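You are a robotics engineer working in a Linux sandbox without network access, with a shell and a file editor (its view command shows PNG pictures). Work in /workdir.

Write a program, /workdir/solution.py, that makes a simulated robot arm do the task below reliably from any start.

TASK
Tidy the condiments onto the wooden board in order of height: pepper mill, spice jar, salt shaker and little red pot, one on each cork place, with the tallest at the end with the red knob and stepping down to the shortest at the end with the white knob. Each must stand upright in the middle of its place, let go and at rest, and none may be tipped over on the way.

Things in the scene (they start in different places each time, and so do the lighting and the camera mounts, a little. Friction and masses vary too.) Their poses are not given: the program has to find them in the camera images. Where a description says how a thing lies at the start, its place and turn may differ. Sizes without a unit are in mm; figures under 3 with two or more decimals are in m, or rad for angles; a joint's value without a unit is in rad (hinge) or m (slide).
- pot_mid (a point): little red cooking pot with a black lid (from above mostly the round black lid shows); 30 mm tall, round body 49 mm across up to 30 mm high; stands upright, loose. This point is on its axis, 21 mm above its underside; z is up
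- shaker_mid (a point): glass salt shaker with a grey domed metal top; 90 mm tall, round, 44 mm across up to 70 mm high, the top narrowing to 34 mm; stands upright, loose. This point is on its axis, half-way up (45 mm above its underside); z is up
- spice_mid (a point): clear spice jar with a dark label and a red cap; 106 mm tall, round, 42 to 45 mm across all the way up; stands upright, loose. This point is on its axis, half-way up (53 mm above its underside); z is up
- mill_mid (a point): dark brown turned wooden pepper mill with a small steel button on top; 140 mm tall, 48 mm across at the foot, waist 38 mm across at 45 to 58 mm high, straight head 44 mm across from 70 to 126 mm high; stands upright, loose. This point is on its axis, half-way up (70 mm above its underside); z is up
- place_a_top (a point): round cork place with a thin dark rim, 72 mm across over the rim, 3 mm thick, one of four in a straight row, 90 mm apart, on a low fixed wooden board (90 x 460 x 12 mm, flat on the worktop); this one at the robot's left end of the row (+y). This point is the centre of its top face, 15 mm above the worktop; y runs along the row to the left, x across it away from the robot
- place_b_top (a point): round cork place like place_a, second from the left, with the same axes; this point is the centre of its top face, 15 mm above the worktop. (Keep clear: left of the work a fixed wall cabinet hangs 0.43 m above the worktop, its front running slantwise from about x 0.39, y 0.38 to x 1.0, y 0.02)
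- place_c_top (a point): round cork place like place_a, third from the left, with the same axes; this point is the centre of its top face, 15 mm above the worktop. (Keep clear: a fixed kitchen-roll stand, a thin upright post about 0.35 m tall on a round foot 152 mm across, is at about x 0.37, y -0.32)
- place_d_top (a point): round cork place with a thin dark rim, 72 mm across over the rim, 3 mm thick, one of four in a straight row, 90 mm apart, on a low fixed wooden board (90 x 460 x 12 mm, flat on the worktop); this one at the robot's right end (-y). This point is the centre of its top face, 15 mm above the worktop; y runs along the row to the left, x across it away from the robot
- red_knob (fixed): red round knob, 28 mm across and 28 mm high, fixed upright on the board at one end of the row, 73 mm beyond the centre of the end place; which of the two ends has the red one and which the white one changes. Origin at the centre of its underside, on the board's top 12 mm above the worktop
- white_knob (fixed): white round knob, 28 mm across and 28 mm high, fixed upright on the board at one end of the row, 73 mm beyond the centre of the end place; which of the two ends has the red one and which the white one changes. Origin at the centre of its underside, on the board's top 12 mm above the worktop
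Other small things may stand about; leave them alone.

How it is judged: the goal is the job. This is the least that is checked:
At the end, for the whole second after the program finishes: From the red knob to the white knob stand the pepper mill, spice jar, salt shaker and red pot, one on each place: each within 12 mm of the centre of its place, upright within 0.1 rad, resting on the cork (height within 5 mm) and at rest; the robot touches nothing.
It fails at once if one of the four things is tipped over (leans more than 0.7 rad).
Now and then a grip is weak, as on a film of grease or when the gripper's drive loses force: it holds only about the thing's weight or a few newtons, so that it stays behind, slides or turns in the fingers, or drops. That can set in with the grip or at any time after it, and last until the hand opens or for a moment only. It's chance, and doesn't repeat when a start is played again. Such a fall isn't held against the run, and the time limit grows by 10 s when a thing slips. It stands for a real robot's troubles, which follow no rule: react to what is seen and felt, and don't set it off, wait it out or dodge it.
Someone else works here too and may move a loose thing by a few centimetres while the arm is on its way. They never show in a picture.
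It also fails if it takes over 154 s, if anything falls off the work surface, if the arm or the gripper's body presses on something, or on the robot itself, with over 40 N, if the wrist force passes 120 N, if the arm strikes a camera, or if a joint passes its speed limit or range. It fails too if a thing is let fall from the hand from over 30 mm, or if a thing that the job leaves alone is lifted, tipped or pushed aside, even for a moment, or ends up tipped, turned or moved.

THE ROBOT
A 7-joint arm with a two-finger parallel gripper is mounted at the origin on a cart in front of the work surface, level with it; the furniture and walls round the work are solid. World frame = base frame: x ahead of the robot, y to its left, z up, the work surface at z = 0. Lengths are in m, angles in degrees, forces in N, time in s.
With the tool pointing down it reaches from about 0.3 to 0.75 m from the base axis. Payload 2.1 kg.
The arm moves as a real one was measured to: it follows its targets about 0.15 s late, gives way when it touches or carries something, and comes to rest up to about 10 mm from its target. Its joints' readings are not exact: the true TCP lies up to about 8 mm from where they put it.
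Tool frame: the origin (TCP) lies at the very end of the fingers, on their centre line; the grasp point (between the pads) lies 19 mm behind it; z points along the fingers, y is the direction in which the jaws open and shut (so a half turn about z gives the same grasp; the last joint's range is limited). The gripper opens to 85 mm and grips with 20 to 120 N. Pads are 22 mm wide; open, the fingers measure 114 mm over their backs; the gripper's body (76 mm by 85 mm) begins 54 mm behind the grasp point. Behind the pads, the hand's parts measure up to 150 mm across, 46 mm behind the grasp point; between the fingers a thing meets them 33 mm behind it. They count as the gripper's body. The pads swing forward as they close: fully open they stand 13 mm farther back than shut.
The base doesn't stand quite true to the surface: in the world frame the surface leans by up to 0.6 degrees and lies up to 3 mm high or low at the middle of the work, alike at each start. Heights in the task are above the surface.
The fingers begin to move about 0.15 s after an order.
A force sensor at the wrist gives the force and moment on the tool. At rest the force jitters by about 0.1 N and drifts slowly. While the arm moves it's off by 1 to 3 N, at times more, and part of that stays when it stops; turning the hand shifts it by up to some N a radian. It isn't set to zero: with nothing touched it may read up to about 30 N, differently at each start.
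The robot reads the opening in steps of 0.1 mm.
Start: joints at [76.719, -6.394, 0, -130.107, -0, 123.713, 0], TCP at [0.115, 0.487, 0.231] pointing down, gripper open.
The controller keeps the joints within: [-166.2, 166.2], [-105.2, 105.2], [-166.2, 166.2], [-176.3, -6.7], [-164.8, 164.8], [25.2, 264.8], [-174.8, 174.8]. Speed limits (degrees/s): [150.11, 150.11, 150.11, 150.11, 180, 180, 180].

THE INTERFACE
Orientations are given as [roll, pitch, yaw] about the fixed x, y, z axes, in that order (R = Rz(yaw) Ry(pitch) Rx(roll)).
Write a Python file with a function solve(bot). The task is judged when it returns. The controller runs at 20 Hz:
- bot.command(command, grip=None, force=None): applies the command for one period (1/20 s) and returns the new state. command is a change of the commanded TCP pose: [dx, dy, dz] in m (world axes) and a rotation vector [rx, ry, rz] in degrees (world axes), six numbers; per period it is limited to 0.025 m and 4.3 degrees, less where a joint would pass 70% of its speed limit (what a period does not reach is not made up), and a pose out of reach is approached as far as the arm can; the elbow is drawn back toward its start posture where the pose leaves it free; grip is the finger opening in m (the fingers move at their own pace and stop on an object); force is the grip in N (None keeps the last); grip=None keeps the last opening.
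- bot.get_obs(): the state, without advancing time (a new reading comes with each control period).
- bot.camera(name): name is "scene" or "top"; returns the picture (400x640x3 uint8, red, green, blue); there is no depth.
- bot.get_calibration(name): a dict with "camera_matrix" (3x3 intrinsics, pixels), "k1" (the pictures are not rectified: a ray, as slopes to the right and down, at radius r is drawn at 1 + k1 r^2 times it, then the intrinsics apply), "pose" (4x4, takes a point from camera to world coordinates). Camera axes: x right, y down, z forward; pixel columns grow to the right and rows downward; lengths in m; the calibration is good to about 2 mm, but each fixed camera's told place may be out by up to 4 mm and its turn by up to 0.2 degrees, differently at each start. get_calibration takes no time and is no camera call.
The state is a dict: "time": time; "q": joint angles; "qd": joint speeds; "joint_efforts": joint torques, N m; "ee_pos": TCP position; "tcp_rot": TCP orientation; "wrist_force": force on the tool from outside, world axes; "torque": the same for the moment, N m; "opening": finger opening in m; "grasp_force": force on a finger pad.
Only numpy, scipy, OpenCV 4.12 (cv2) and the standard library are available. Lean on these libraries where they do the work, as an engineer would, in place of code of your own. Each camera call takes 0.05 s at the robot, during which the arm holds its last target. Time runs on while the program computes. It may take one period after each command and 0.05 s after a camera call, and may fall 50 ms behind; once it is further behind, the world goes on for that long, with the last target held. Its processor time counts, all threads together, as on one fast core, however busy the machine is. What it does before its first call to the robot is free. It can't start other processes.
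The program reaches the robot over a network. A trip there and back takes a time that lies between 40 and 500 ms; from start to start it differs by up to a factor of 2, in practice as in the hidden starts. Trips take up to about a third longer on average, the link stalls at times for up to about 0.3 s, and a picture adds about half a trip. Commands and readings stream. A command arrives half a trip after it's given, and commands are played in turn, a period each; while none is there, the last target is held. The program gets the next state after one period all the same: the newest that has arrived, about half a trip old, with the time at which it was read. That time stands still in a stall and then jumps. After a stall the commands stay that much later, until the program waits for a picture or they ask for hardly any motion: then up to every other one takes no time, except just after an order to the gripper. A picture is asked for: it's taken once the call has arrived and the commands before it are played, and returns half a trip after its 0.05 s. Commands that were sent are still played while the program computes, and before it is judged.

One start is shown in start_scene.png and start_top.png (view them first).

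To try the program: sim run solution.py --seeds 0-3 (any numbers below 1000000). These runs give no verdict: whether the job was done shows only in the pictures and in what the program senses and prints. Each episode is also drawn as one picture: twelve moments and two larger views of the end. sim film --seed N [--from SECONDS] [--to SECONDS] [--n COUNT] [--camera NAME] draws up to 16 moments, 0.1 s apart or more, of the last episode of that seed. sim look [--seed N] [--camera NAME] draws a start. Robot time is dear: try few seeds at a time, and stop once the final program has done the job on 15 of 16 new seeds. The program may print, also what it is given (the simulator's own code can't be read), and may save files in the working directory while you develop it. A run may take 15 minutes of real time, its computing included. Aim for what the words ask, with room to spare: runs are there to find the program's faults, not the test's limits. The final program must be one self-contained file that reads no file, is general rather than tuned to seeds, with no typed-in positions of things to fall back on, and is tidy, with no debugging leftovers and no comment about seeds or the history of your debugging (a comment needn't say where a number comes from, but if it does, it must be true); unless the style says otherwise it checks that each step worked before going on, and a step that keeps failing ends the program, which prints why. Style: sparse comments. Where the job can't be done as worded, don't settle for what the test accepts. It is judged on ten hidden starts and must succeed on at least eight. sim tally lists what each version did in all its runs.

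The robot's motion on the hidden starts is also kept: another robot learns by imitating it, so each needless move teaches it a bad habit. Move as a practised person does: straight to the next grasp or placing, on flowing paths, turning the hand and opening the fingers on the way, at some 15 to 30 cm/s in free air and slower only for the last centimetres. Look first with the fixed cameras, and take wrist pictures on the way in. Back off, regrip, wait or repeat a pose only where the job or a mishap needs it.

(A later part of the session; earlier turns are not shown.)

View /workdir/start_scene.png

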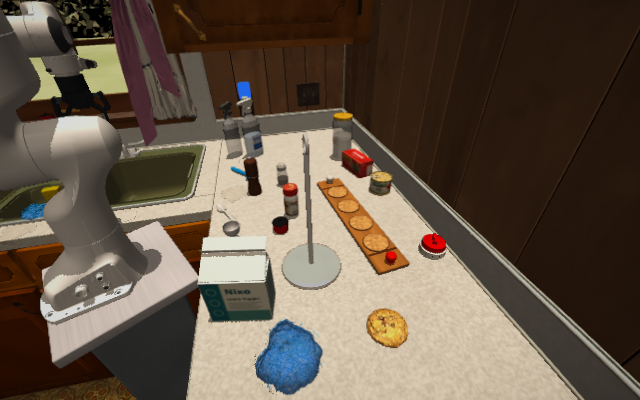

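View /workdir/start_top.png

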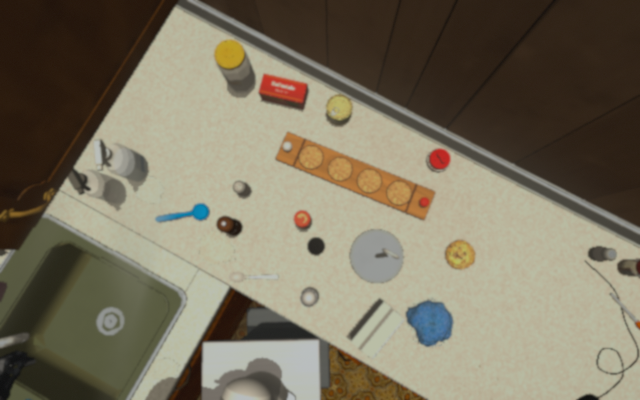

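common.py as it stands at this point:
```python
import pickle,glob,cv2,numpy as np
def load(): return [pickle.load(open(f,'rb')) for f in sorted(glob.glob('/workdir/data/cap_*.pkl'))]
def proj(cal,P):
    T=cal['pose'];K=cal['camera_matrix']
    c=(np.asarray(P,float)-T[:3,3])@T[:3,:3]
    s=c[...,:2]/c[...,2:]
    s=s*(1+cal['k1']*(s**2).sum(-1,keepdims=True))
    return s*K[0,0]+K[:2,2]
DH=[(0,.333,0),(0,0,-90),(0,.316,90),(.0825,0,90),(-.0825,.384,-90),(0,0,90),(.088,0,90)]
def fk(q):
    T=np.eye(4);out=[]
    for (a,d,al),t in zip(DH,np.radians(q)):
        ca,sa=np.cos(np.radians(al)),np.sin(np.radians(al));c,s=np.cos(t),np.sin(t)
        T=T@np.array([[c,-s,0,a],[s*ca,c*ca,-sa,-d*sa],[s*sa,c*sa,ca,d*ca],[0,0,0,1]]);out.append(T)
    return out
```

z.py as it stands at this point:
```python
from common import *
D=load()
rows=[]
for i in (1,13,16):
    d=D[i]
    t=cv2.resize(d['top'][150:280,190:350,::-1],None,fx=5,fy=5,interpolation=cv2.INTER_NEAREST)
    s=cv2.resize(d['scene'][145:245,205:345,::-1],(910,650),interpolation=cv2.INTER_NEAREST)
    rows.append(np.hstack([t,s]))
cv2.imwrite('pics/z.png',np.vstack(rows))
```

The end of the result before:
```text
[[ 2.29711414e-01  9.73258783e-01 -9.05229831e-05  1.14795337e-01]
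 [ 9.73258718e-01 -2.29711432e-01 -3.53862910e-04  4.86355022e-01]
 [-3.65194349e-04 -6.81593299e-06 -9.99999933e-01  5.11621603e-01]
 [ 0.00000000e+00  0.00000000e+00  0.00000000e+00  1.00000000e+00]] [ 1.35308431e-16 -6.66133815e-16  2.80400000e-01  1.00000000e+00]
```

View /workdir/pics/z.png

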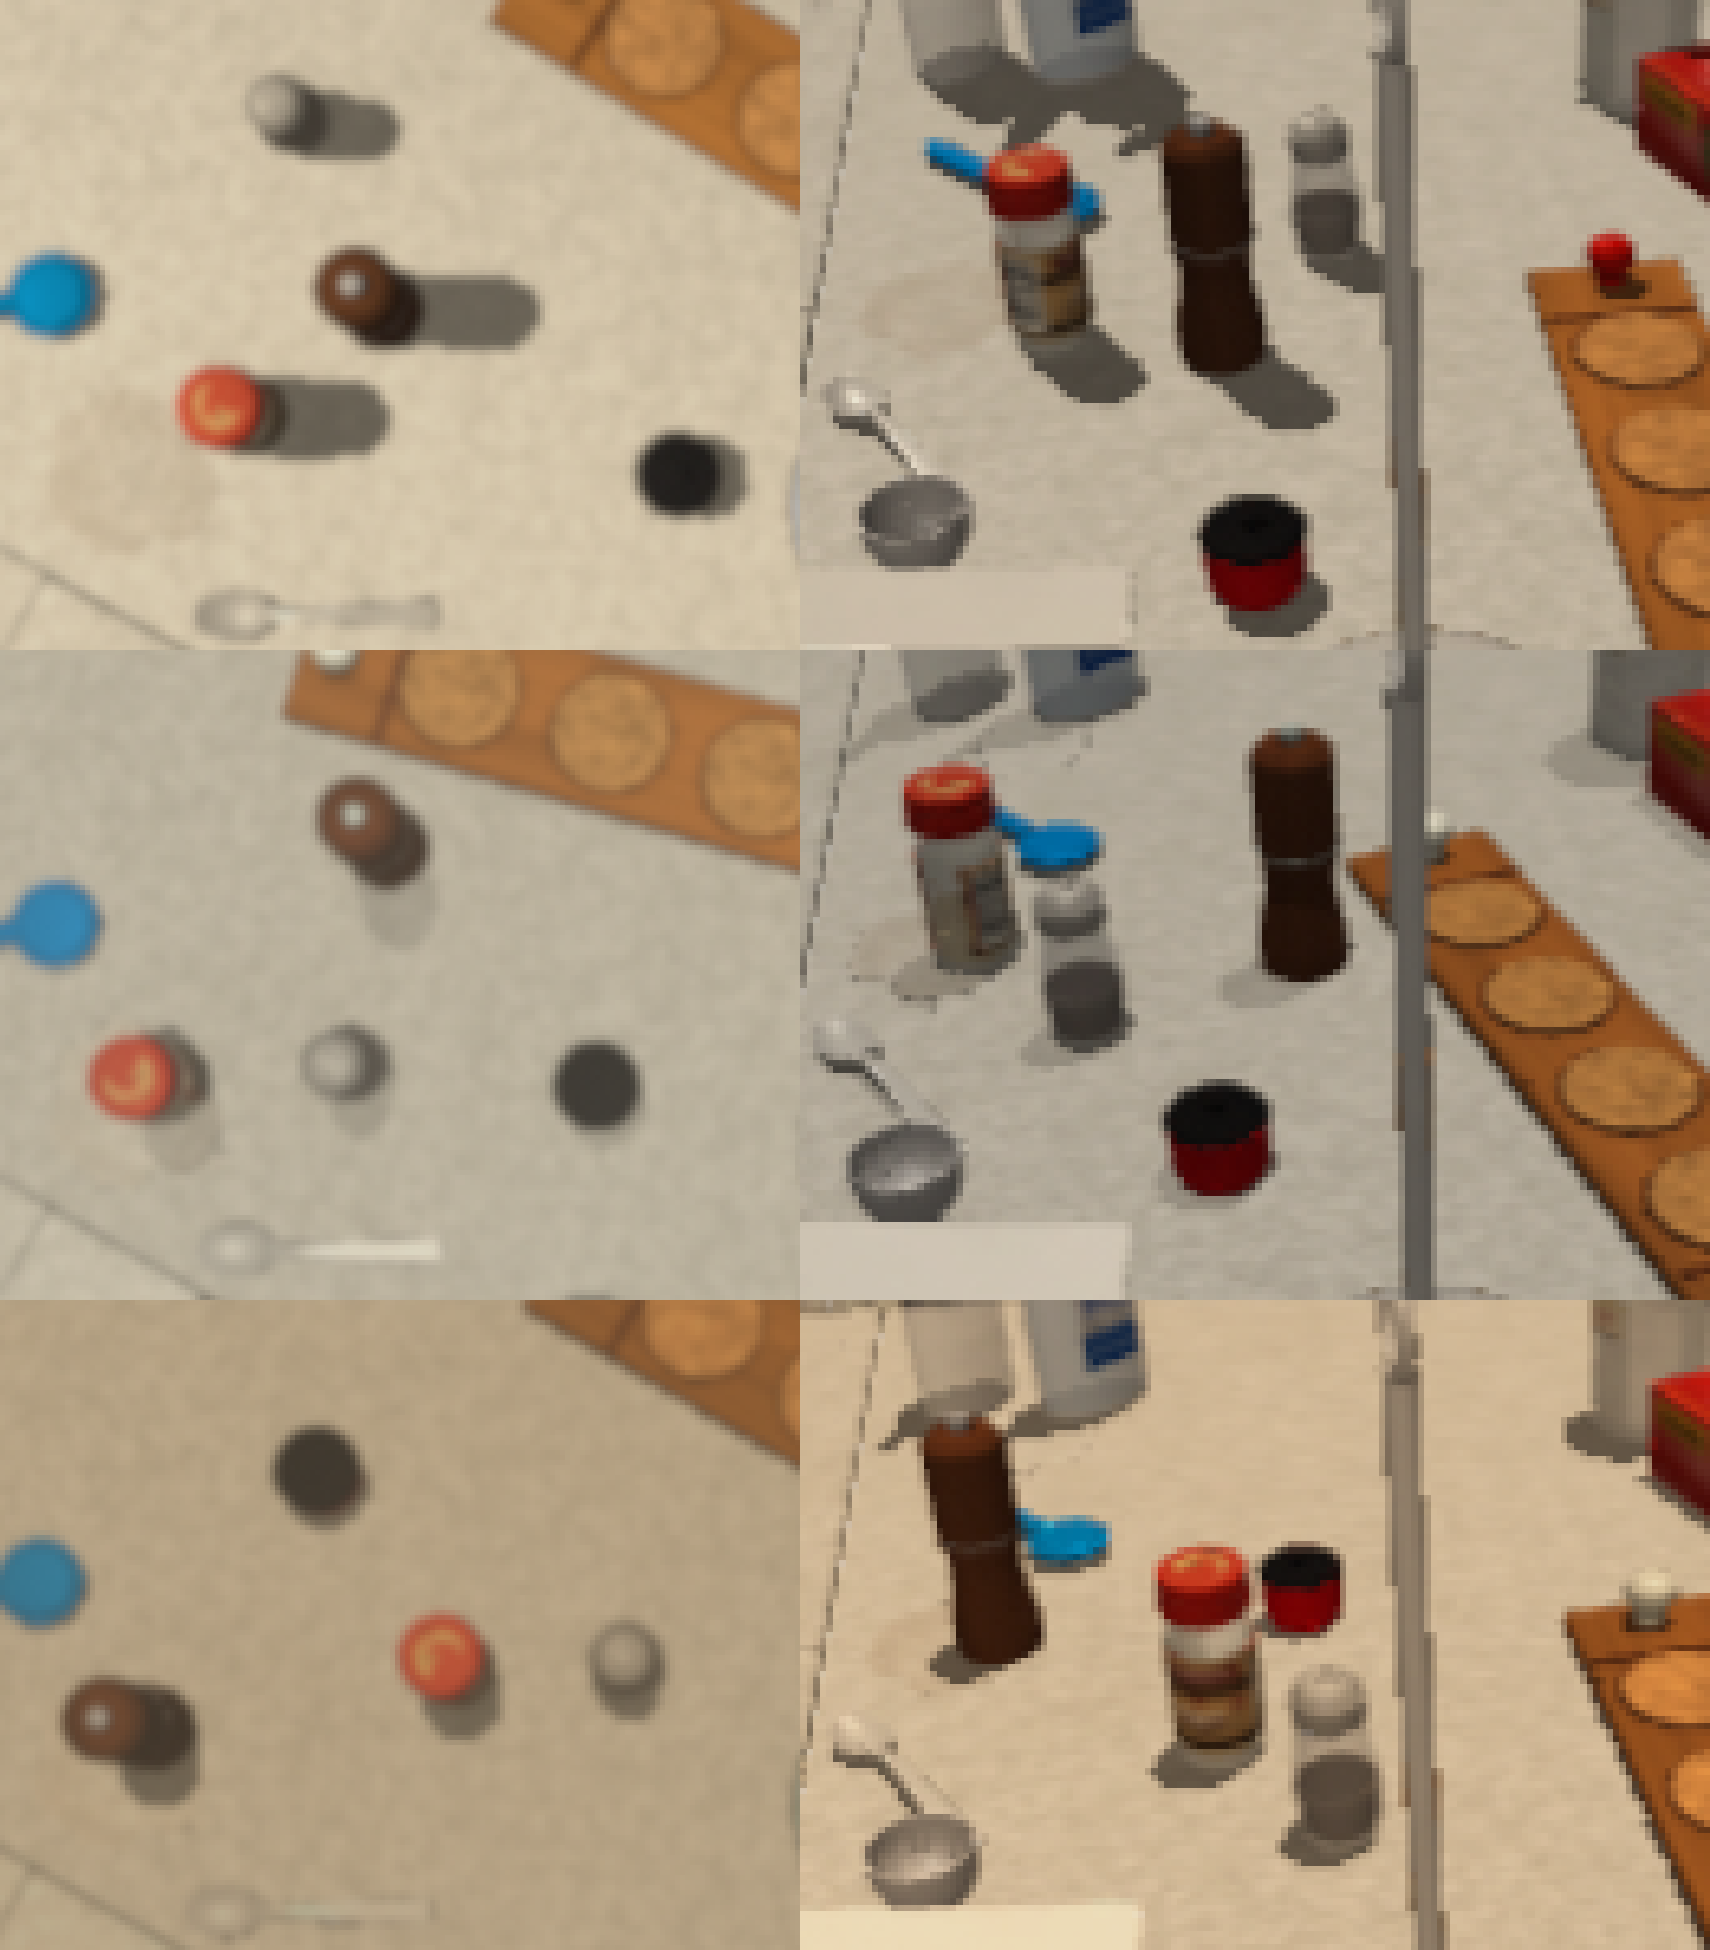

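```bash
cd /workdir; cat > vis.py <<'E'
import cv2, numpy as np
from scipy import ndimage, optimize
cv2.setNumThreads(1)
CORK_Z=0.015
COLOURS = {
 "dark_wood":((.2,.13,.09),.3,.03),
 "wood":((.48,.33,.26),.25,.03),
 "steel":((.7,.72,.8),.2,.04),
 "label":((.5,.44,.38),.3,.05),
 "glass":((.75,.75,.75),.15,.03),
 "cap_side":((.62,.15,.12),.25,.05),
 "cap":((1.0,.45,.35),.15,.1),
 "filling":((.42,.41,.43),.2,.02),
 "metal":((.65,.65,.67),.2,.02),
 "dome":((.88,.88,.9),.12,.02),
 "enamel":((.5,.05,.08),.3,.04),
 "lid":((.14,.15,.17),.3,.02),
}
SHAPES={
 "mill":[(0,20,24,24,"dark_wood"),(20,48,23,19,"dark_wood"),(48,70,19,21,"dark_wood"),(70,126,22,22,"dark_wood"),(126,134,21,14,"wood"),(135,140,6,5,"steel")],
 "spice":[(0,68,22,22,"label"),(68,86,21,21,"glass"),(86,106,22.5,22.5,"cap_side"),(106,106,22,22,"cap")],
 "shaker":[(0,35,21,21,"filling"),(40,66,20,17,"glass"),(68,80,17,17,"metal"),(82,90,15,8,"dome")],
 "pot":[(0,26,23,24,"enamel"),(27,30,24.5,24.5,"lid")],
}
RING=np.array([(np.cos(a),np.sin(a),0) for a in np.linspace(0,2*np.pi,24,endpoint=False)])
UP=np.array([0,0,1.])
def sample(img,uv,how=cv2.INTER_LINEAR):
    m=np.asarray(uv,np.float32)
    m2=m.reshape(-1,m.shape[-2],2)
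    out=cv2.remap(img,m2,None,how,borderMode=cv2.BORDER_REPLICATE)
    return out.reshape(m.shape[:-1]+img.shape[2:])
def grid(xs,ys,z):
    x,y=np.meshgrid(xs,ys,indexing="ij"); return np.dstack([x,y,np.full_like(x,z)])
class Camera:
    def __init__(s,cal):
        s.K=cal["camera_matrix"];s.k1=cal["k1"];s.R=cal["pose"][:3,:3];s.pos=cal["pose"][:3,3].copy()
    def project(s,P):
        c=(np.asarray(P)-s.pos)@s.R
        t=c[...,:2]/c[...,2:]
        return t*(1+s.k1*(t*t).sum(-1,keepdims=True))*s.K[0,0]+s.K[:2,2]
def normalise(cam,img):
    img=img.astype(np.float32)
    px=sample(img,cam.project(grid(np.arange(.36,.72,.01),np.arange(-.25,.25,.01),0))).reshape(-1,3)
    l=px.sum(1); lo,hi=np.percentile(l,[50,85])
    return img/np.median(px[(l>=lo)&(l<=hi)],0)
def density(px,mean,shade,noise,haze=.07):
    m=np.array(mean);cov=shade**2*np.outer(m,m)+haze**2*np.outer(1-m,1-m)+noise**2*np.eye(3)
    L=np.linalg.cholesky(cov);W=np.linalg.inv(L).astype(np.float32)
    d=cv2.transform(px,np.c_[W,-W@m].astype(np.float32))
    d2=cv2.transform(d*d,np.ones((1,3),np.float32))
    return (1+d2/6)**-4.5/np.float32(np.prod(np.diag(L))*15.7)
def sprite(cam,name,p):
    k=4
    hulls=[]
    for z0,z1,r0,r1,c in SHAPES[name]:
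        hulls.append((cam.project(p+np.vstack([RING*r0+UP*z0,RING*r1+UP*z1])/1000),c))
    allp=np.vstack([h for h,_ in hulls]);lo=np.floor(allp.min(0)).astype(int)-1;size=np.ceil(allp.max(0)).astype(int)+2-lo
    lab=np.zeros(size[::-1]*k,np.uint8);cs=list(dict.fromkeys(c for _,c in hulls))
    for h,c in hulls:
        pts=np.round((((h-lo)+.5)*k-.5)*16).astype(np.int32)
        cv2.fillConvexPoly(lab,cv2.convexHull(pts),cs.index(c)+1,shift=4)
    return lo,{c:cv2.resize((lab==i+1).astype(np.float32),tuple(size),interpolation=cv2.INTER_AREA) for i,c in enumerate(cs)}
class View:
    def __init__(s,cam,img):
        s.cam=cam;s.img=normalise(cam,img);s.cache={}
        s.bg=.6*density(s.img,(1,1,1),.07,.02)+.15*density(s.img,(.65,.65,.65),.25,.02)+.1*density(s.img,(.9,.6,.38),.25,.05)+.15
    def ev(s,c):
        if c not in s.cache: s.cache[c]=np.log((density(s.img,*COLOURS[c])+.1*s.bg)/s.bg)
        return s.cache[c]
    def score(s,name,p,cands):
        lo,parts=sprite(s.cam,name,p)
        sh=s.cam.project(cands)-s.cam.project(p)
        a=np.floor(sh.reshape(-1,2).min(0)).astype(int)-2;b=np.ceil(sh.reshape(-1,2).max(0)).astype(int)+3
        tot=0
        for c,m in parts.items():
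            size=b-a+m.shape[::-1]
            roi=cv2.getRectSubPix(s.ev(c),tuple(size),tuple(lo+a+(size-1)/2))
            tot=tot+cv2.matchTemplate(roi,m,cv2.TM_CCORR)
        return sample(tot,sh-a,cv2.INTER_CUBIC)
def search(views,name,p,half,step):
    o=np.arange(-half,half+1e-9,step);g=grid(p[0]+o,p[1]+o,p[2])
    sc=sum(v.score(name,p,g) for v in views);i=np.unravel_index(sc.argmax(),sc.shape)
    return g[i],sc[i]
def find(views,name):
    c=[search(views,name,np.array([x,y,0]),.05,.004) for x in np.arange(.38,.7,.1) for y in np.arange(-.25,.2,.1)]
    c.sort(key=lambda t:-t[1]);p=c[0][0]
    second=next(s for q,s in c if np.linalg.norm(q-p)>.05)
    p,s=search(views,name,p,.01,.0005)
    return p,s,second
def board_places(pose):
    d=np.array([-np.sin(pose[2]),np.cos(pose[2]),0])
    return np.array([pose[0],pose[1],CORK_Z])+np.outer([.135,.045,-.045,-.135],d)
def rough_board(v):
    g=grid(np.arange(.35,.8,.003),np.arange(-.6,.2,.003),.012)
    px=sample(v.img,v.cam.project(g))
    m=((px[...,0]-px[...,2])>.3*px[...,0])&(px[...,0]>.45)
    m=ndimage.binary_opening(ndimage.binary_fill_holes(m),np.ones((3,3)))
    lab,n=ndimage.label(m);big=lab==np.argmax(np.bincount(lab.ravel())[1:])+1
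    box=cv2.boxPoints(cv2.minAreaRect(g[big][:,:2].astype(np.float32)))
    e=sorted([box[1]-box[0],box[2]-box[1]],key=np.linalg.norm);d=e[1]*np.sign(e[1][1])
    return np.r_[box.mean(0),np.arctan2(-d[0],d[1])],[np.linalg.norm(x) for x in e]
def fit_board(v,pose):
    grey=np.log(v.img[...,:2].sum(-1)+.05)
    ring=np.array([(np.cos(a),np.sin(a),0) for a in np.linspace(0,2*np.pi,60,endpoint=False)])
    def rim(poses):
        c=np.array([board_places(p) for p in poses])[:,:,None]
        i,r,o=[sample(grey,v.cam.project(c+ring*r-UP*dz).reshape(len(poses),-1,2),cv2.INTER_CUBIC) for r,dz in((.030,0),(.0352,.001),(.041,.003))]
        return np.clip(i+o-2*r,-.5,.5).mean(1)
    for st,n in((.002,6),(.0005,3)):
        o=np.arange(-n,n+1)*st
        P=pose+np.array([(x,y,a) for x in o for y in o for a in np.arange(-2,3)*st*4]);s=rim(P);pose=P[s.argmax()]
    return pose,s.max()
E
cat > t1.py <<'E'
from common import *; from vis import *; import time
np.set_printoptions(precision=1,suppress=True,linewidth=200)
D=load();res=[]
for i,d in enumerate(D):
    t0=time.time()
    V=[View(Camera(d[n+'_cal']),d[n]) for n in('top','scene')]
    r,sz=rough_board(V[0]);b0,s0=fit_board(V[0],r);b1,s1=fit_board(V[1],b0)
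    print(i,'board',b0*1e3,np.array(sz)*1e3,'rough',(r-b0)*1e3,'scene',(b1-b0)*1e3,round(s0,2),round(s1,2),'d',board_places(b0)[3]*1e3,round(time.time()-t0,2))
    V[1].cam.pos[:2]+=(b0-b1)[:2]
    R={}
    for n in SHAPES:
        p,s,s2=find(V,n);a=[search([v],n,p,.015,.0005) for v in V]
        print('    %-7s'%n,p[:2]*1e3,int(s),int(s2),'| top',int(a[0][1]),'scene',int(a[1][1]),(a[1][0]-a[0][0])[:2]*1e3);R[n]=(p,a[0][0],a[1][0])
    res.append((R,V))
pickle.dump(res,open('res.pkl','wb'))
E
python3 t1.py
```

```text
0 board [ 589.3 -245.2 -432.4] [ 87.2 454.3] rough [-1.   0.5  0. ] scene [ 3.5 -7.  -2. ] 0.28 0.36 d [ 532.7 -367.8   15. ] 0.29
    mill    [461.  27.] 4143 956 | top 1170 scene 2963 [0. 1.]
    spice   [ 430.5 -113.5] 1986 498 | top 650 scene 1354 [-2.  -1.5]
    shaker  [585.   60.5] 676 -52 | top 312 scene 365 [-2.5 -1.5]
    pot     [ 489.  -162.5] 1208 54 | top 924 scene 303 [2. 3.]
1 board [ 575.2 -297.3 -590. ] [ 87.4 456. ] rough [-0.5  0.5  2. ] scene [-8.  0.  0.] 0.22 0.34 d [ 500.  -409.4   15. ] 0.28
    mill    [498.5 -17.5] 3958 966 | top 1111 scene 2836 [3. 1.]
    spice   [439.5  59. ] 1796 396 | top 736 scene 1061 [ 1. -1.]
    shaker  [613.  34.] 656 89 | top 273 scene 388 [-1.  4.]
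    pot     [ 399.5 -185. ] 2081 169 | top 943 scene 1191 [3.5 5. ]
2 board [ 619.9 -212.7 -410.1] [ 87.9 455.5] rough [-0.5  0.5  0. ] scene [-2.5 -1.   0. ] 0.25 0.31 d [ 566.  -336.5   15. ] 0.27
    mill    [ 480. -129.] 3075 30 | top 877 scene 2191 [2.5 1.5]
    spice   [ 385.  -173.5] 1741 549 | top 625 scene 1118 [0.5 0.5]
    shaker  [429.5 102. ] 685 108 | top 254 scene 424 [1.5 2.5]
    pot     [604.5   9.5] 862 -258 | top 804 scene 94 [ 2.5 10. ]
3 board [ 582.4 -218.3 -340.5] [ 86.8 455.7] rough [-1.  0. -2.] scene [-1.5  2.5  2. ] 0.23 0.33 d [ 537.3 -345.5   15. ] 0.27
    mill    [ 396.5 -187. ] 4749 1464 | top 670 scene 4092 [ 1.5 -2.5]
    spice   [ 464.5 -104. ] 1808 512 | top 624 scene 1182 [-1.  -0.5]
    shaker  [581.   50.5] 469 -240 | top 269 scene 209 [4. 8.]
    pot     [459.5  66. ] 1511 -135 | top 795 scene 738 [1.5 5. ]
4 board [ 579.5 -299.  -500.1] [ 88.3 454.7] rough [-0.5  0.5 -2. ] scene [ 1.5 -1.   4. ] 0.25 0.34 d [ 514.8 -417.4   15. ] 0.27
    mill    [586.5  16. ] 3186 -80 | top 1352 scene 1859 [-1.   3.5]
    spice   [ 391. -176.] 2168 694 | top 643 scene 1524 [-0.5  0. ]
    shaker  [ 364.  -305.5] 431 391 | top 391 scene 160 [-19.5 -25.5]
    pot     [460.5  36. ] 1162 -29 | top 745 scene 459 [2.  8.5]
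5 board [ 614.  -273.3 -406.9] [ 87.8 455.8] rough [-1.   0.5  2. ] scene [0.5 2.5 0. ] 0.19 0.32 d [ 560.6 -397.3   15. ] 0.24
    mill    [ 472.5 -131. ] 3084 224 | top 408 scene 2657 [2.  2.5]
    spice   [440.5 117.5] 1562 651 | top 586 scene 980 [2.  1.5]
    shaker  [437.5 -18. ] 614 286 | top 139 scene 472 [2.  1.5]
    pot     [520.  44.] 373 -191 | top -164 scene 584 [ 4.5 11. ]
6 board [ 624.5 -246.1 -378.7] [ 88.1 455.1] rough [-0.5  0.   0. ] scene [2.5 0.  6. ] 0.26 0.35 d [ 574.6 -371.6   15. ] 0.26
    mill    [595.5 -13. ] 3827 818 | top 1244 scene 2574 [0.5 1.5]
    spice   [431. 107.] 2298 554 | top 943 scene 1398 [-3.  0.]
    shaker  [ 420.  -136.5] 587 177 | top 156 scene 450 [-5. -1.]
    pot     [441.5 -67. ] 958 95 | top 622 scene 334 [-0.5  3. ]
7 board [ 615.6 -208.9 -367.1] [ 87.2 455. ] rough [-1.   0.5 -2. ] scene [-4.5 -3.  -6. ] 0.25 0.33 d [ 567.2 -334.9   15. ] 0.33
    mill    [552.5 -55. ] 3330 618 | top 1067 scene 2250 [1.5 1. ]
    spice   [ 412.5 -146.5] 2033 538 | top 645 scene 1396 [1. 0.]
    shaker  [459.  37.] 711 -33 | top 289 scene 426 [ 0.5 -3.5]
    pot     [475.5 -56.5] 615 14 | top 830 scene 13 [ 9.  19.5]
8 board [ 566.1 -261.2 -400.5] [ 88.6 456.8] rough [-1.   0.5  2. ] scene [3.5 1.  0. ] 0.25 0.34 d [ 513.5 -385.5   15. ] 0.38
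    mill    [432. -53.] 3158 553 | top 912 scene 2247 [-1.5 -3. ]
    spice   [592.5  47. ] 1927 786 | top 995 scene 934 [-0.5  2. ]
    shaker  [ 445.5 -182. ] 615 28 | top 175 scene 465 [-4.5  0.5]
    pot     [409.  109.5] 1186 -204 | top 760 scene 446 [1.5 7. ]
9 board [ 598.9 -263.  -451.5] [ 87.5 454.7] rough [-1.  0.  0.] scene [1.5 0.  4. ] 0.25 0.31 d [ 540.  -384.4   15. ] 0.26
    mill    [612.5  54. ] 1763 -34 | top 430 scene 1347 [3.5 5.5]
    spice   [433.5  90.5] 1245 749 | top 480 scene 787 [-0.5  3. ]
    shaker  [ 463. -213.] 401 143 | top 183 scene 236 [-0.5  5. ]
    pot     [433.5 -50.5] 95 -379 | top -110 scene 225 [ 2. 10.]
10 board [ 646.6 -220.8 -294.7] [ 88.2 455.4] rough [-1.5  0.5  0. ] scene [-5.5  1.5  0. ] 0.24 0.3 d [ 607.4 -350.    15. ] 0.26
    mill    [ 386. -178.] 5001 967 | top 698 scene 4279 [-1. -1.]
    spice   [452.5 102.5] 1896 446 | top 820 scene 1105 [-1.  3.]
    shaker  [587.5 -26. ] 677 27 | top 273 scene 419 [-1.  4.]
    pot     [475.  -57.5] 944 0 | top 799 scene 158 [0.5 8.5]
11 board [ 598.5 -252.2 -389.7] [ 87.8 455.6] rough [-2.5  0.5  2. ] scene [ 0. -1. -2.] 0.25 0.34 d [ 547.2 -377.1   15. ] 0.34
    mill    [ 459.5 -184.5] 3393 -210 | top 844 scene 2560 [-1.  -1.5]
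    spice   [ 415. -102.] 1895 444 | top 672 scene 1241 [ 0.5 -3. ]
    shaker  [409.5 129. ] 644 257 | top 258 scene 395 [ 1. -4.]
    pot     [501.5 -29. ] 1353 -388 | top 846 scene 572 [5.  7.5]
12 board [ 579.5 -184.4 -346.3] [ 86.9 455.1] rough [-0.5  0.   0. ] scene [-0.5 -5.5 -4. ] 0.24 0.33 d [ 533.6 -311.4   15. ] 0.27
    mill    [412.5 123.5] 1366 -805 | top 1176 scene 191 [-3.   0.5]
    spice   [ 442.  -217.5] 1504 52 | top 600 scene 901 [-1.5  0. ]
    shaker  [ 498.5 -100.5] 354 184 | top 211 scene 172 [-5. -1.]
    pot     [540.5  34.5] 514 -350 | top 742 scene -225 [-0.5  3.5]
13 board [ 598.9 -189.3 -313.9] [ 86.7 455.4] rough [-1.   0.5  0. ] scene [-2.5  0.5 -4. ] 0.2 0.34 d [ 557.2 -317.7   15. ] 0.29
    mill    [550. -18.] 3283 199 | top 615 scene 2699 [1.5 3.5]
    spice   [418.  105.5] 1555 601 | top 521 scene 1039 [-1.5 -1. ]
    shaker  [427.    6.5] 740 -50 | top 212 scene 529 [ 0.5 -2. ]
    pot     [ 412.5 -133. ] 1083 -184 | top -55 scene 1130 [2.5 1. ]
14 board [ 574.5 -217.5 -240.7] [ 86.3 454.3] rough [-1.5  0.5  0. ] scene [ 1. -2. -4.] 0.24 0.3 d [ 542.3 -348.6   15. ] 0.24
    mill    [ 431.  -101.5] 2683 -649 | top 855 scene 1807 [-1. -2.]
    spice   [513.5 -52.5] 1771 820 | top 756 scene 1028 [-2.   0.5]
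    shaker  [ 423.  -180.5] 450 133 | top 167 scene 306 [5.5 7. ]
    pot     [468.5  75. ] 1093 -540 | top 884 scene 248 [1.  9.5]
15 board [ 592.2 -257.1 -577.9] [ 87.8 455.4] rough [-0.5  0.5  0. ] scene [ 0.  -6.5 -2. ] 0.22 0.33 d [ 518.4 -370.2   15. ] 0.45
    mill    [552.  -12.5] 2966 67 | top 372 scene 2605 [4.5 4.5]
    spice   [ 397.5 -187.5] 2020 417 | top 413 scene 1599 [ 0. -1.]
    shaker  [430.  117.5] 622 465 | top 163 scene 473 [ 3. -1.]
    pot     [425.  -42.5] 672 -147 | top -239 scene 924 [5.5 7.5]
16 board [ 575.6 -318.3 -546.5] [ 86. 453.] rough [-0.5  0.5 -2. ] scene [ 4.  -0.5  2. ] 0.22 0.36 d [ 505.4 -433.6   15. ] 0.25
    mill    [420.  108.5] 2958 -68 | top 400 scene 2558 [-1.   3.5]
    spice   [451.5 -60.5] 1809 478 | top 497 scene 1313 [-1.5 -0.5]
    shaker  [ 452. -155.] 753 -179 | top 237 scene 527 [-2.5  2. ]
    pot     [563.5  18.5] 489 -282 | top -108 scene 646 [7.5 9.5]
17 board [ 601.  -248.2 -478.2] [ 88.6 456.1] rough [-1.   0.5 -2. ] scene [ 2.   2.5 -2. ] 0.26 0.33 d [ 538.9 -368.1   15. ] 0.25
    mill    [471.5 -27.5] 3702 582 | top 986 scene 2735 [2.5 0.5]
    spice   [585.5  54. ] 1682 526 | top 865 scene 830 [3. 2.]
    shaker  [ 410.5 -159. ] 649 207 | top 149 scene 512 [-2.5  1. ]
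    pot     [426.5  87.5] 1386 -32 | top 813 scene 663 [ 5.5 10.5]
18 board [ 643.5 -179.6 -274.6] [ 87.3 453.8] rough [-1.5  0.   0. ] scene [-1.5 -9.  -8. ] 0.25 0.32 d [ 606.9 -309.5   15. ] 0.3
    mill    [539.5 -21.5] 3325 1 | top 1100 scene 2213 [1.5 2.5]
    spice   [446.5 -37. ] 1831 696 | top 640 scene 1192 [ 0.  -0.5]
    shaker  [431.  104.5] 700 0 | top 284 scene 416 [-1.  -2.5]
    pot     [ 468.  -164.5] 1311 -28 | top 779 scene 538 [2. 3.]
19 board [ 597.4 -277.2 -531.2] [ 87.7 454.9] rough [-1.   0.5  0. ] scene [-7.5 -7.  -2. ] 0.24 0.36 d [ 529.  -393.6   15. ] 0.2
    mill    [475.5  62. ] 1282 -451 | top 295 scene 977 [2.5 3. ]
    spice   [445.5 -18. ] 1565 -349 | top 423 scene 1139 [-1.5 -2. ]
    shaker  [554.  -36.5] 593 -223 | top 193 scene 402 [-2.5 -2.5]
    pot     [ 441.5 -170. ] 1132 -377 | top 40 scene 1083 [5.5 4. ]
```

```bash
cd /workdir; cat > t2.py <<'E'
from common import *; from vis import *
np.set_printoptions(precision=2,suppress=True,linewidth=200)
res=pickle.load(open('res.pkl','rb'))
side=[];tops=[]
for n in SHAPES:
    L=[];Tp=[]
    for R,V in res:
        p=R[n][1];v=V[1];d=p-v.cam.pos;d[2]=0;d/=np.linalg.norm(d);lat=np.array([d[1],-d[0],0])
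        u,z=np.meshgrid(np.arange(-40,41),np.arange(190,-21,-1))
        L.append(sample(v.img,v.cam.project(p-d*.022+(u[...,None]*lat+z[...,None]*UP)/1000)))
        o=np.arange(40,-41,-1)/1000;h=SHAPES[n][-1][1]/1000
        Tp.append(sample(V[0].img,V[0].cam.project(grid(p[0]+o,p[1]+o,h))))
    m=np.median(L,0);t=np.median(Tp,0)
    side.append(np.vstack([m,t]))
    print(n)
    for z in range(0,int(h*1000)+36,6): print('  ',z,m[190-z,30:50].mean(0),np.std(np.array(L)[:,190-z,30:50].reshape(-1,3),0))
    for r in range(0,28,4): print('  top',r,np.array(Tp)[:,40-r,40].mean(0),np.array(Tp)[:,40-r,40].std(0))
im=cv2.resize((np.hstack(side)*200).clip(0,255).astype(np.uint8)[...,::-1],None,fx=4,fy=4,interpolation=cv2.INTER_NEAREST)
for z in range(0,190,10): cv2.putText(im,'-%d'%z,(0,(190-z)*4+6),0,.4,(255,0,0));cv2.line(im,(0,(190-z)*4+2),(1300,(190-z)*4+2),(255,200,0),1) if z%50==0 else 0
cv2.imwrite('pics/z.png',im)
E
python3 t2.py
```

View /workdir/pics/z.png

```text
mill
   0 [0.57 0.54 0.53] [0.21 0.22 0.23]
   6 [0.26 0.19 0.16] [0.11 0.13 0.13]
   12 [0.25 0.16 0.12] [0.1  0.11 0.11]
   18 [0.26 0.16 0.12] [0.11 0.12 0.13]
   24 [0.26 0.17 0.12] [0.11 0.13 0.14]
   30 [0.26 0.16 0.12] [0.11 0.13 0.14]
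   36 [0.26 0.17 0.12] [0.1  0.1  0.11]
   42 [0.26 0.14 0.09] [0.09 0.09 0.1 ]
   48 [0.25 0.14 0.07] [0.1  0.09 0.1 ]
   54 [0.24 0.13 0.07] [0.1  0.09 0.1 ]
   60 [0.24 0.14 0.09] [0.13 0.09 0.1 ]
   66 [0.24 0.16 0.12] [0.17 0.11 0.1 ]
   72 [0.28 0.23 0.21] [0.16 0.1  0.09]
   78 [0.26 0.17 0.15] [0.14 0.1  0.1 ]
   84 [0.24 0.14 0.08] [0.07 0.08 0.09]
   90 [0.23 0.13 0.07] [0.07 0.08 0.09]
   96 [0.23 0.13 0.07] [0.07 0.08 0.09]
   102 [0.23 0.13 0.07] [0.07 0.08 0.08]
   108 [0.23 0.13 0.07] [0.06 0.07 0.08]
   114 [0.23 0.13 0.07] [0.06 0.07 0.08]
   120 [0.23 0.13 0.07] [0.06 0.07 0.08]
   126 [0.3  0.17 0.1 ] [0.05 0.06 0.07]
   132 [0.4  0.23 0.12] [0.05 0.05 0.06]
   138 [0.43 0.25 0.16] [0.03 0.04 0.05]
   144 [0.44 0.35 0.33] [0.06 0.08 0.11]
   150 [0.77 0.75 0.76] [0.13 0.15 0.17]
   156 [0.99 0.99 1.  ] [0.17 0.2  0.2 ]
   162 [1. 1. 1.] [0.18 0.22 0.22]
   168 [1. 1. 1.] [0.16 0.2  0.2 ]
   174 [1. 1. 1.] [0.13 0.17 0.17]
  top 0 [0.89 0.89 0.95] [0.05 0.05 0.07]
  top 4 [0.77 0.74 0.77] [0.07 0.07 0.08]
  top 8 [0.59 0.46 0.42] [0.06 0.07 0.09]
  top 12 [0.52 0.36 0.27] [0.05 0.05 0.07]
  top 16 [0.55 0.44 0.39] [0.05 0.06 0.07]
  top 20 [0.76 0.73 0.72] [0.1  0.11 0.11]
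  top 24 [0.94 0.94 0.94] [0.1 0.1 0.1]
spice
   0 [0.68 0.67 0.66] [0.19 0.2  0.2 ]
   6 [0.53 0.52 0.51] [0.11 0.12 0.13]
   12 [0.46 0.43 0.38] [0.1  0.11 0.11]
   18 [0.43 0.39 0.34] [0.11 0.12 0.12]
   24 [0.49 0.43 0.38] [0.11 0.12 0.14]
   30 [0.49 0.43 0.37] [0.13 0.13 0.13]
   36 [0.51 0.46 0.39] [0.13 0.13 0.14]
   42 [0.49 0.44 0.39] [0.12 0.13 0.15]
   48 [0.44 0.4  0.36] [0.13 0.15 0.16]
   54 [0.46 0.4  0.36] [0.11 0.12 0.12]
   60 [0.49 0.44 0.39] [0.09 0.11 0.12]
   66 [0.55 0.51 0.47] [0.09 0.11 0.11]
   72 [0.62 0.62 0.62] [0.12 0.14 0.16]
   78 [0.64 0.64 0.64] [0.12 0.14 0.15]
   84 [0.56 0.42 0.41] [0.11 0.14 0.15]
   90 [0.44 0.07 0.05] [0.08 0.09 0.09]
   96 [0.46 0.07 0.05] [0.08 0.08 0.09]
   102 [0.5  0.1  0.07] [0.08 0.08 0.09]
   108 [0.92 0.34 0.24] [0.09 0.05 0.05]
   114 [0.97 0.55 0.38] [0.07 0.12 0.08]
   120 [0.96 0.47 0.34] [0.07 0.09 0.06]
   126 [0.96 0.58 0.46] [0.12 0.17 0.19]
   132 [0.98 0.93 0.92] [0.23 0.26 0.28]
   138 [1. 1. 1.] [0.24 0.26 0.26]
  top 0 [1.01 0.54 0.4 ] [0.03 0.05 0.05]
  top 4 [1.01 0.54 0.41] [0.03 0.08 0.06]
  top 8 [1.02 0.58 0.43] [0.03 0.12 0.08]
  top 12 [1.01 0.55 0.41] [0.03 0.09 0.07]
  top 16 [0.99 0.49 0.4 ] [0.04 0.04 0.05]
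  top 20 [0.95 0.65 0.62] [0.07 0.07 0.08]
  top 24 [0.96 0.9  0.89] [0.09 0.08 0.08]
shaker
   0 [0.6  0.57 0.56] [0.17 0.19 0.2 ]
   6 [0.47 0.45 0.44] [0.18 0.17 0.19]
   12 [0.37 0.35 0.34] [0.17 0.16 0.18]
   18 [0.38 0.35 0.34] [0.15 0.15 0.17]
   24 [0.39 0.36 0.36] [0.15 0.14 0.16]
   30 [0.42 0.39 0.39] [0.14 0.13 0.15]
   36 [0.41 0.39 0.38] [0.13 0.13 0.15]
   42 [0.41 0.39 0.39] [0.12 0.13 0.15]
   48 [0.46 0.44 0.44] [0.11 0.12 0.14]
   54 [0.69 0.68 0.68] [0.13 0.14 0.15]
   60 [0.75 0.74 0.75] [0.07 0.08 0.1 ]
   66 [0.62 0.62 0.63] [0.12 0.12 0.14]
   72 [0.47 0.46 0.45] [0.12 0.13 0.14]
   78 [0.58 0.57 0.57] [0.13 0.13 0.13]
   84 [0.74 0.73 0.73] [0.1 0.1 0.1]
   90 [0.87 0.86 0.87] [0.09 0.1  0.1 ]
   96 [0.87 0.86 0.88] [0.08 0.07 0.06]
   102 [0.9  0.89 0.92] [0.22 0.14 0.12]
   108 [1.   0.99 1.  ] [0.31 0.21 0.18]
   114 [0.99 0.99 1.  ] [0.28 0.2  0.2 ]
   120 [1. 1. 1.] [0.28 0.22 0.23]
  top 0 [0.9  0.89 0.9 ] [0.05 0.05 0.04]
  top 4 [0.86 0.85 0.86] [0.04 0.04 0.05]
  top 8 [0.83 0.82 0.83] [0.05 0.06 0.06]
  top 12 [0.87 0.86 0.87] [0.07 0.07 0.07]
  top 16 [0.94 0.93 0.94] [0.1  0.1  0.09]
  top 20 [0.96 0.96 0.96] [0.09 0.09 0.08]
  top 24 [0.98 0.97 0.98] [0.06 0.06 0.05]
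pot
   0 [0.66 0.59 0.59] [0.24 0.26 0.27]
   6 [0.49 0.21 0.21] [0.12 0.16 0.16]
   12 [0.5  0.15 0.15] [0.12 0.16 0.15]
   18 [0.5  0.14 0.13] [0.12 0.14 0.13]
   24 [0.48 0.13 0.12] [0.12 0.14 0.13]
   30 [0.36 0.15 0.14] [0.12 0.13 0.13]
   36 [0.21 0.17 0.15] [0.16 0.14 0.14]
   42 [0.21 0.18 0.17] [0.22 0.15 0.14]
   48 [0.2  0.18 0.17] [0.23 0.17 0.15]
   54 [0.22 0.2  0.2 ] [0.22 0.15 0.15]
   60 [0.55 0.49 0.46] [0.25 0.23 0.23]
  top 0 [0.23 0.22 0.23] [0.08 0.08 0.08]
  top 4 [0.23 0.22 0.23] [0.08 0.08 0.08]
  top 8 [0.23 0.22 0.23] [0.08 0.08 0.08]
  top 12 [0.23 0.22 0.23] [0.08 0.08 0.08]
  top 16 [0.24 0.23 0.24] [0.08 0.08 0.07]
  top 20 [0.36 0.36 0.36] [0.07 0.07 0.07]
  top 24 [0.67 0.66 0.66] [0.1 0.1 0.1]
```

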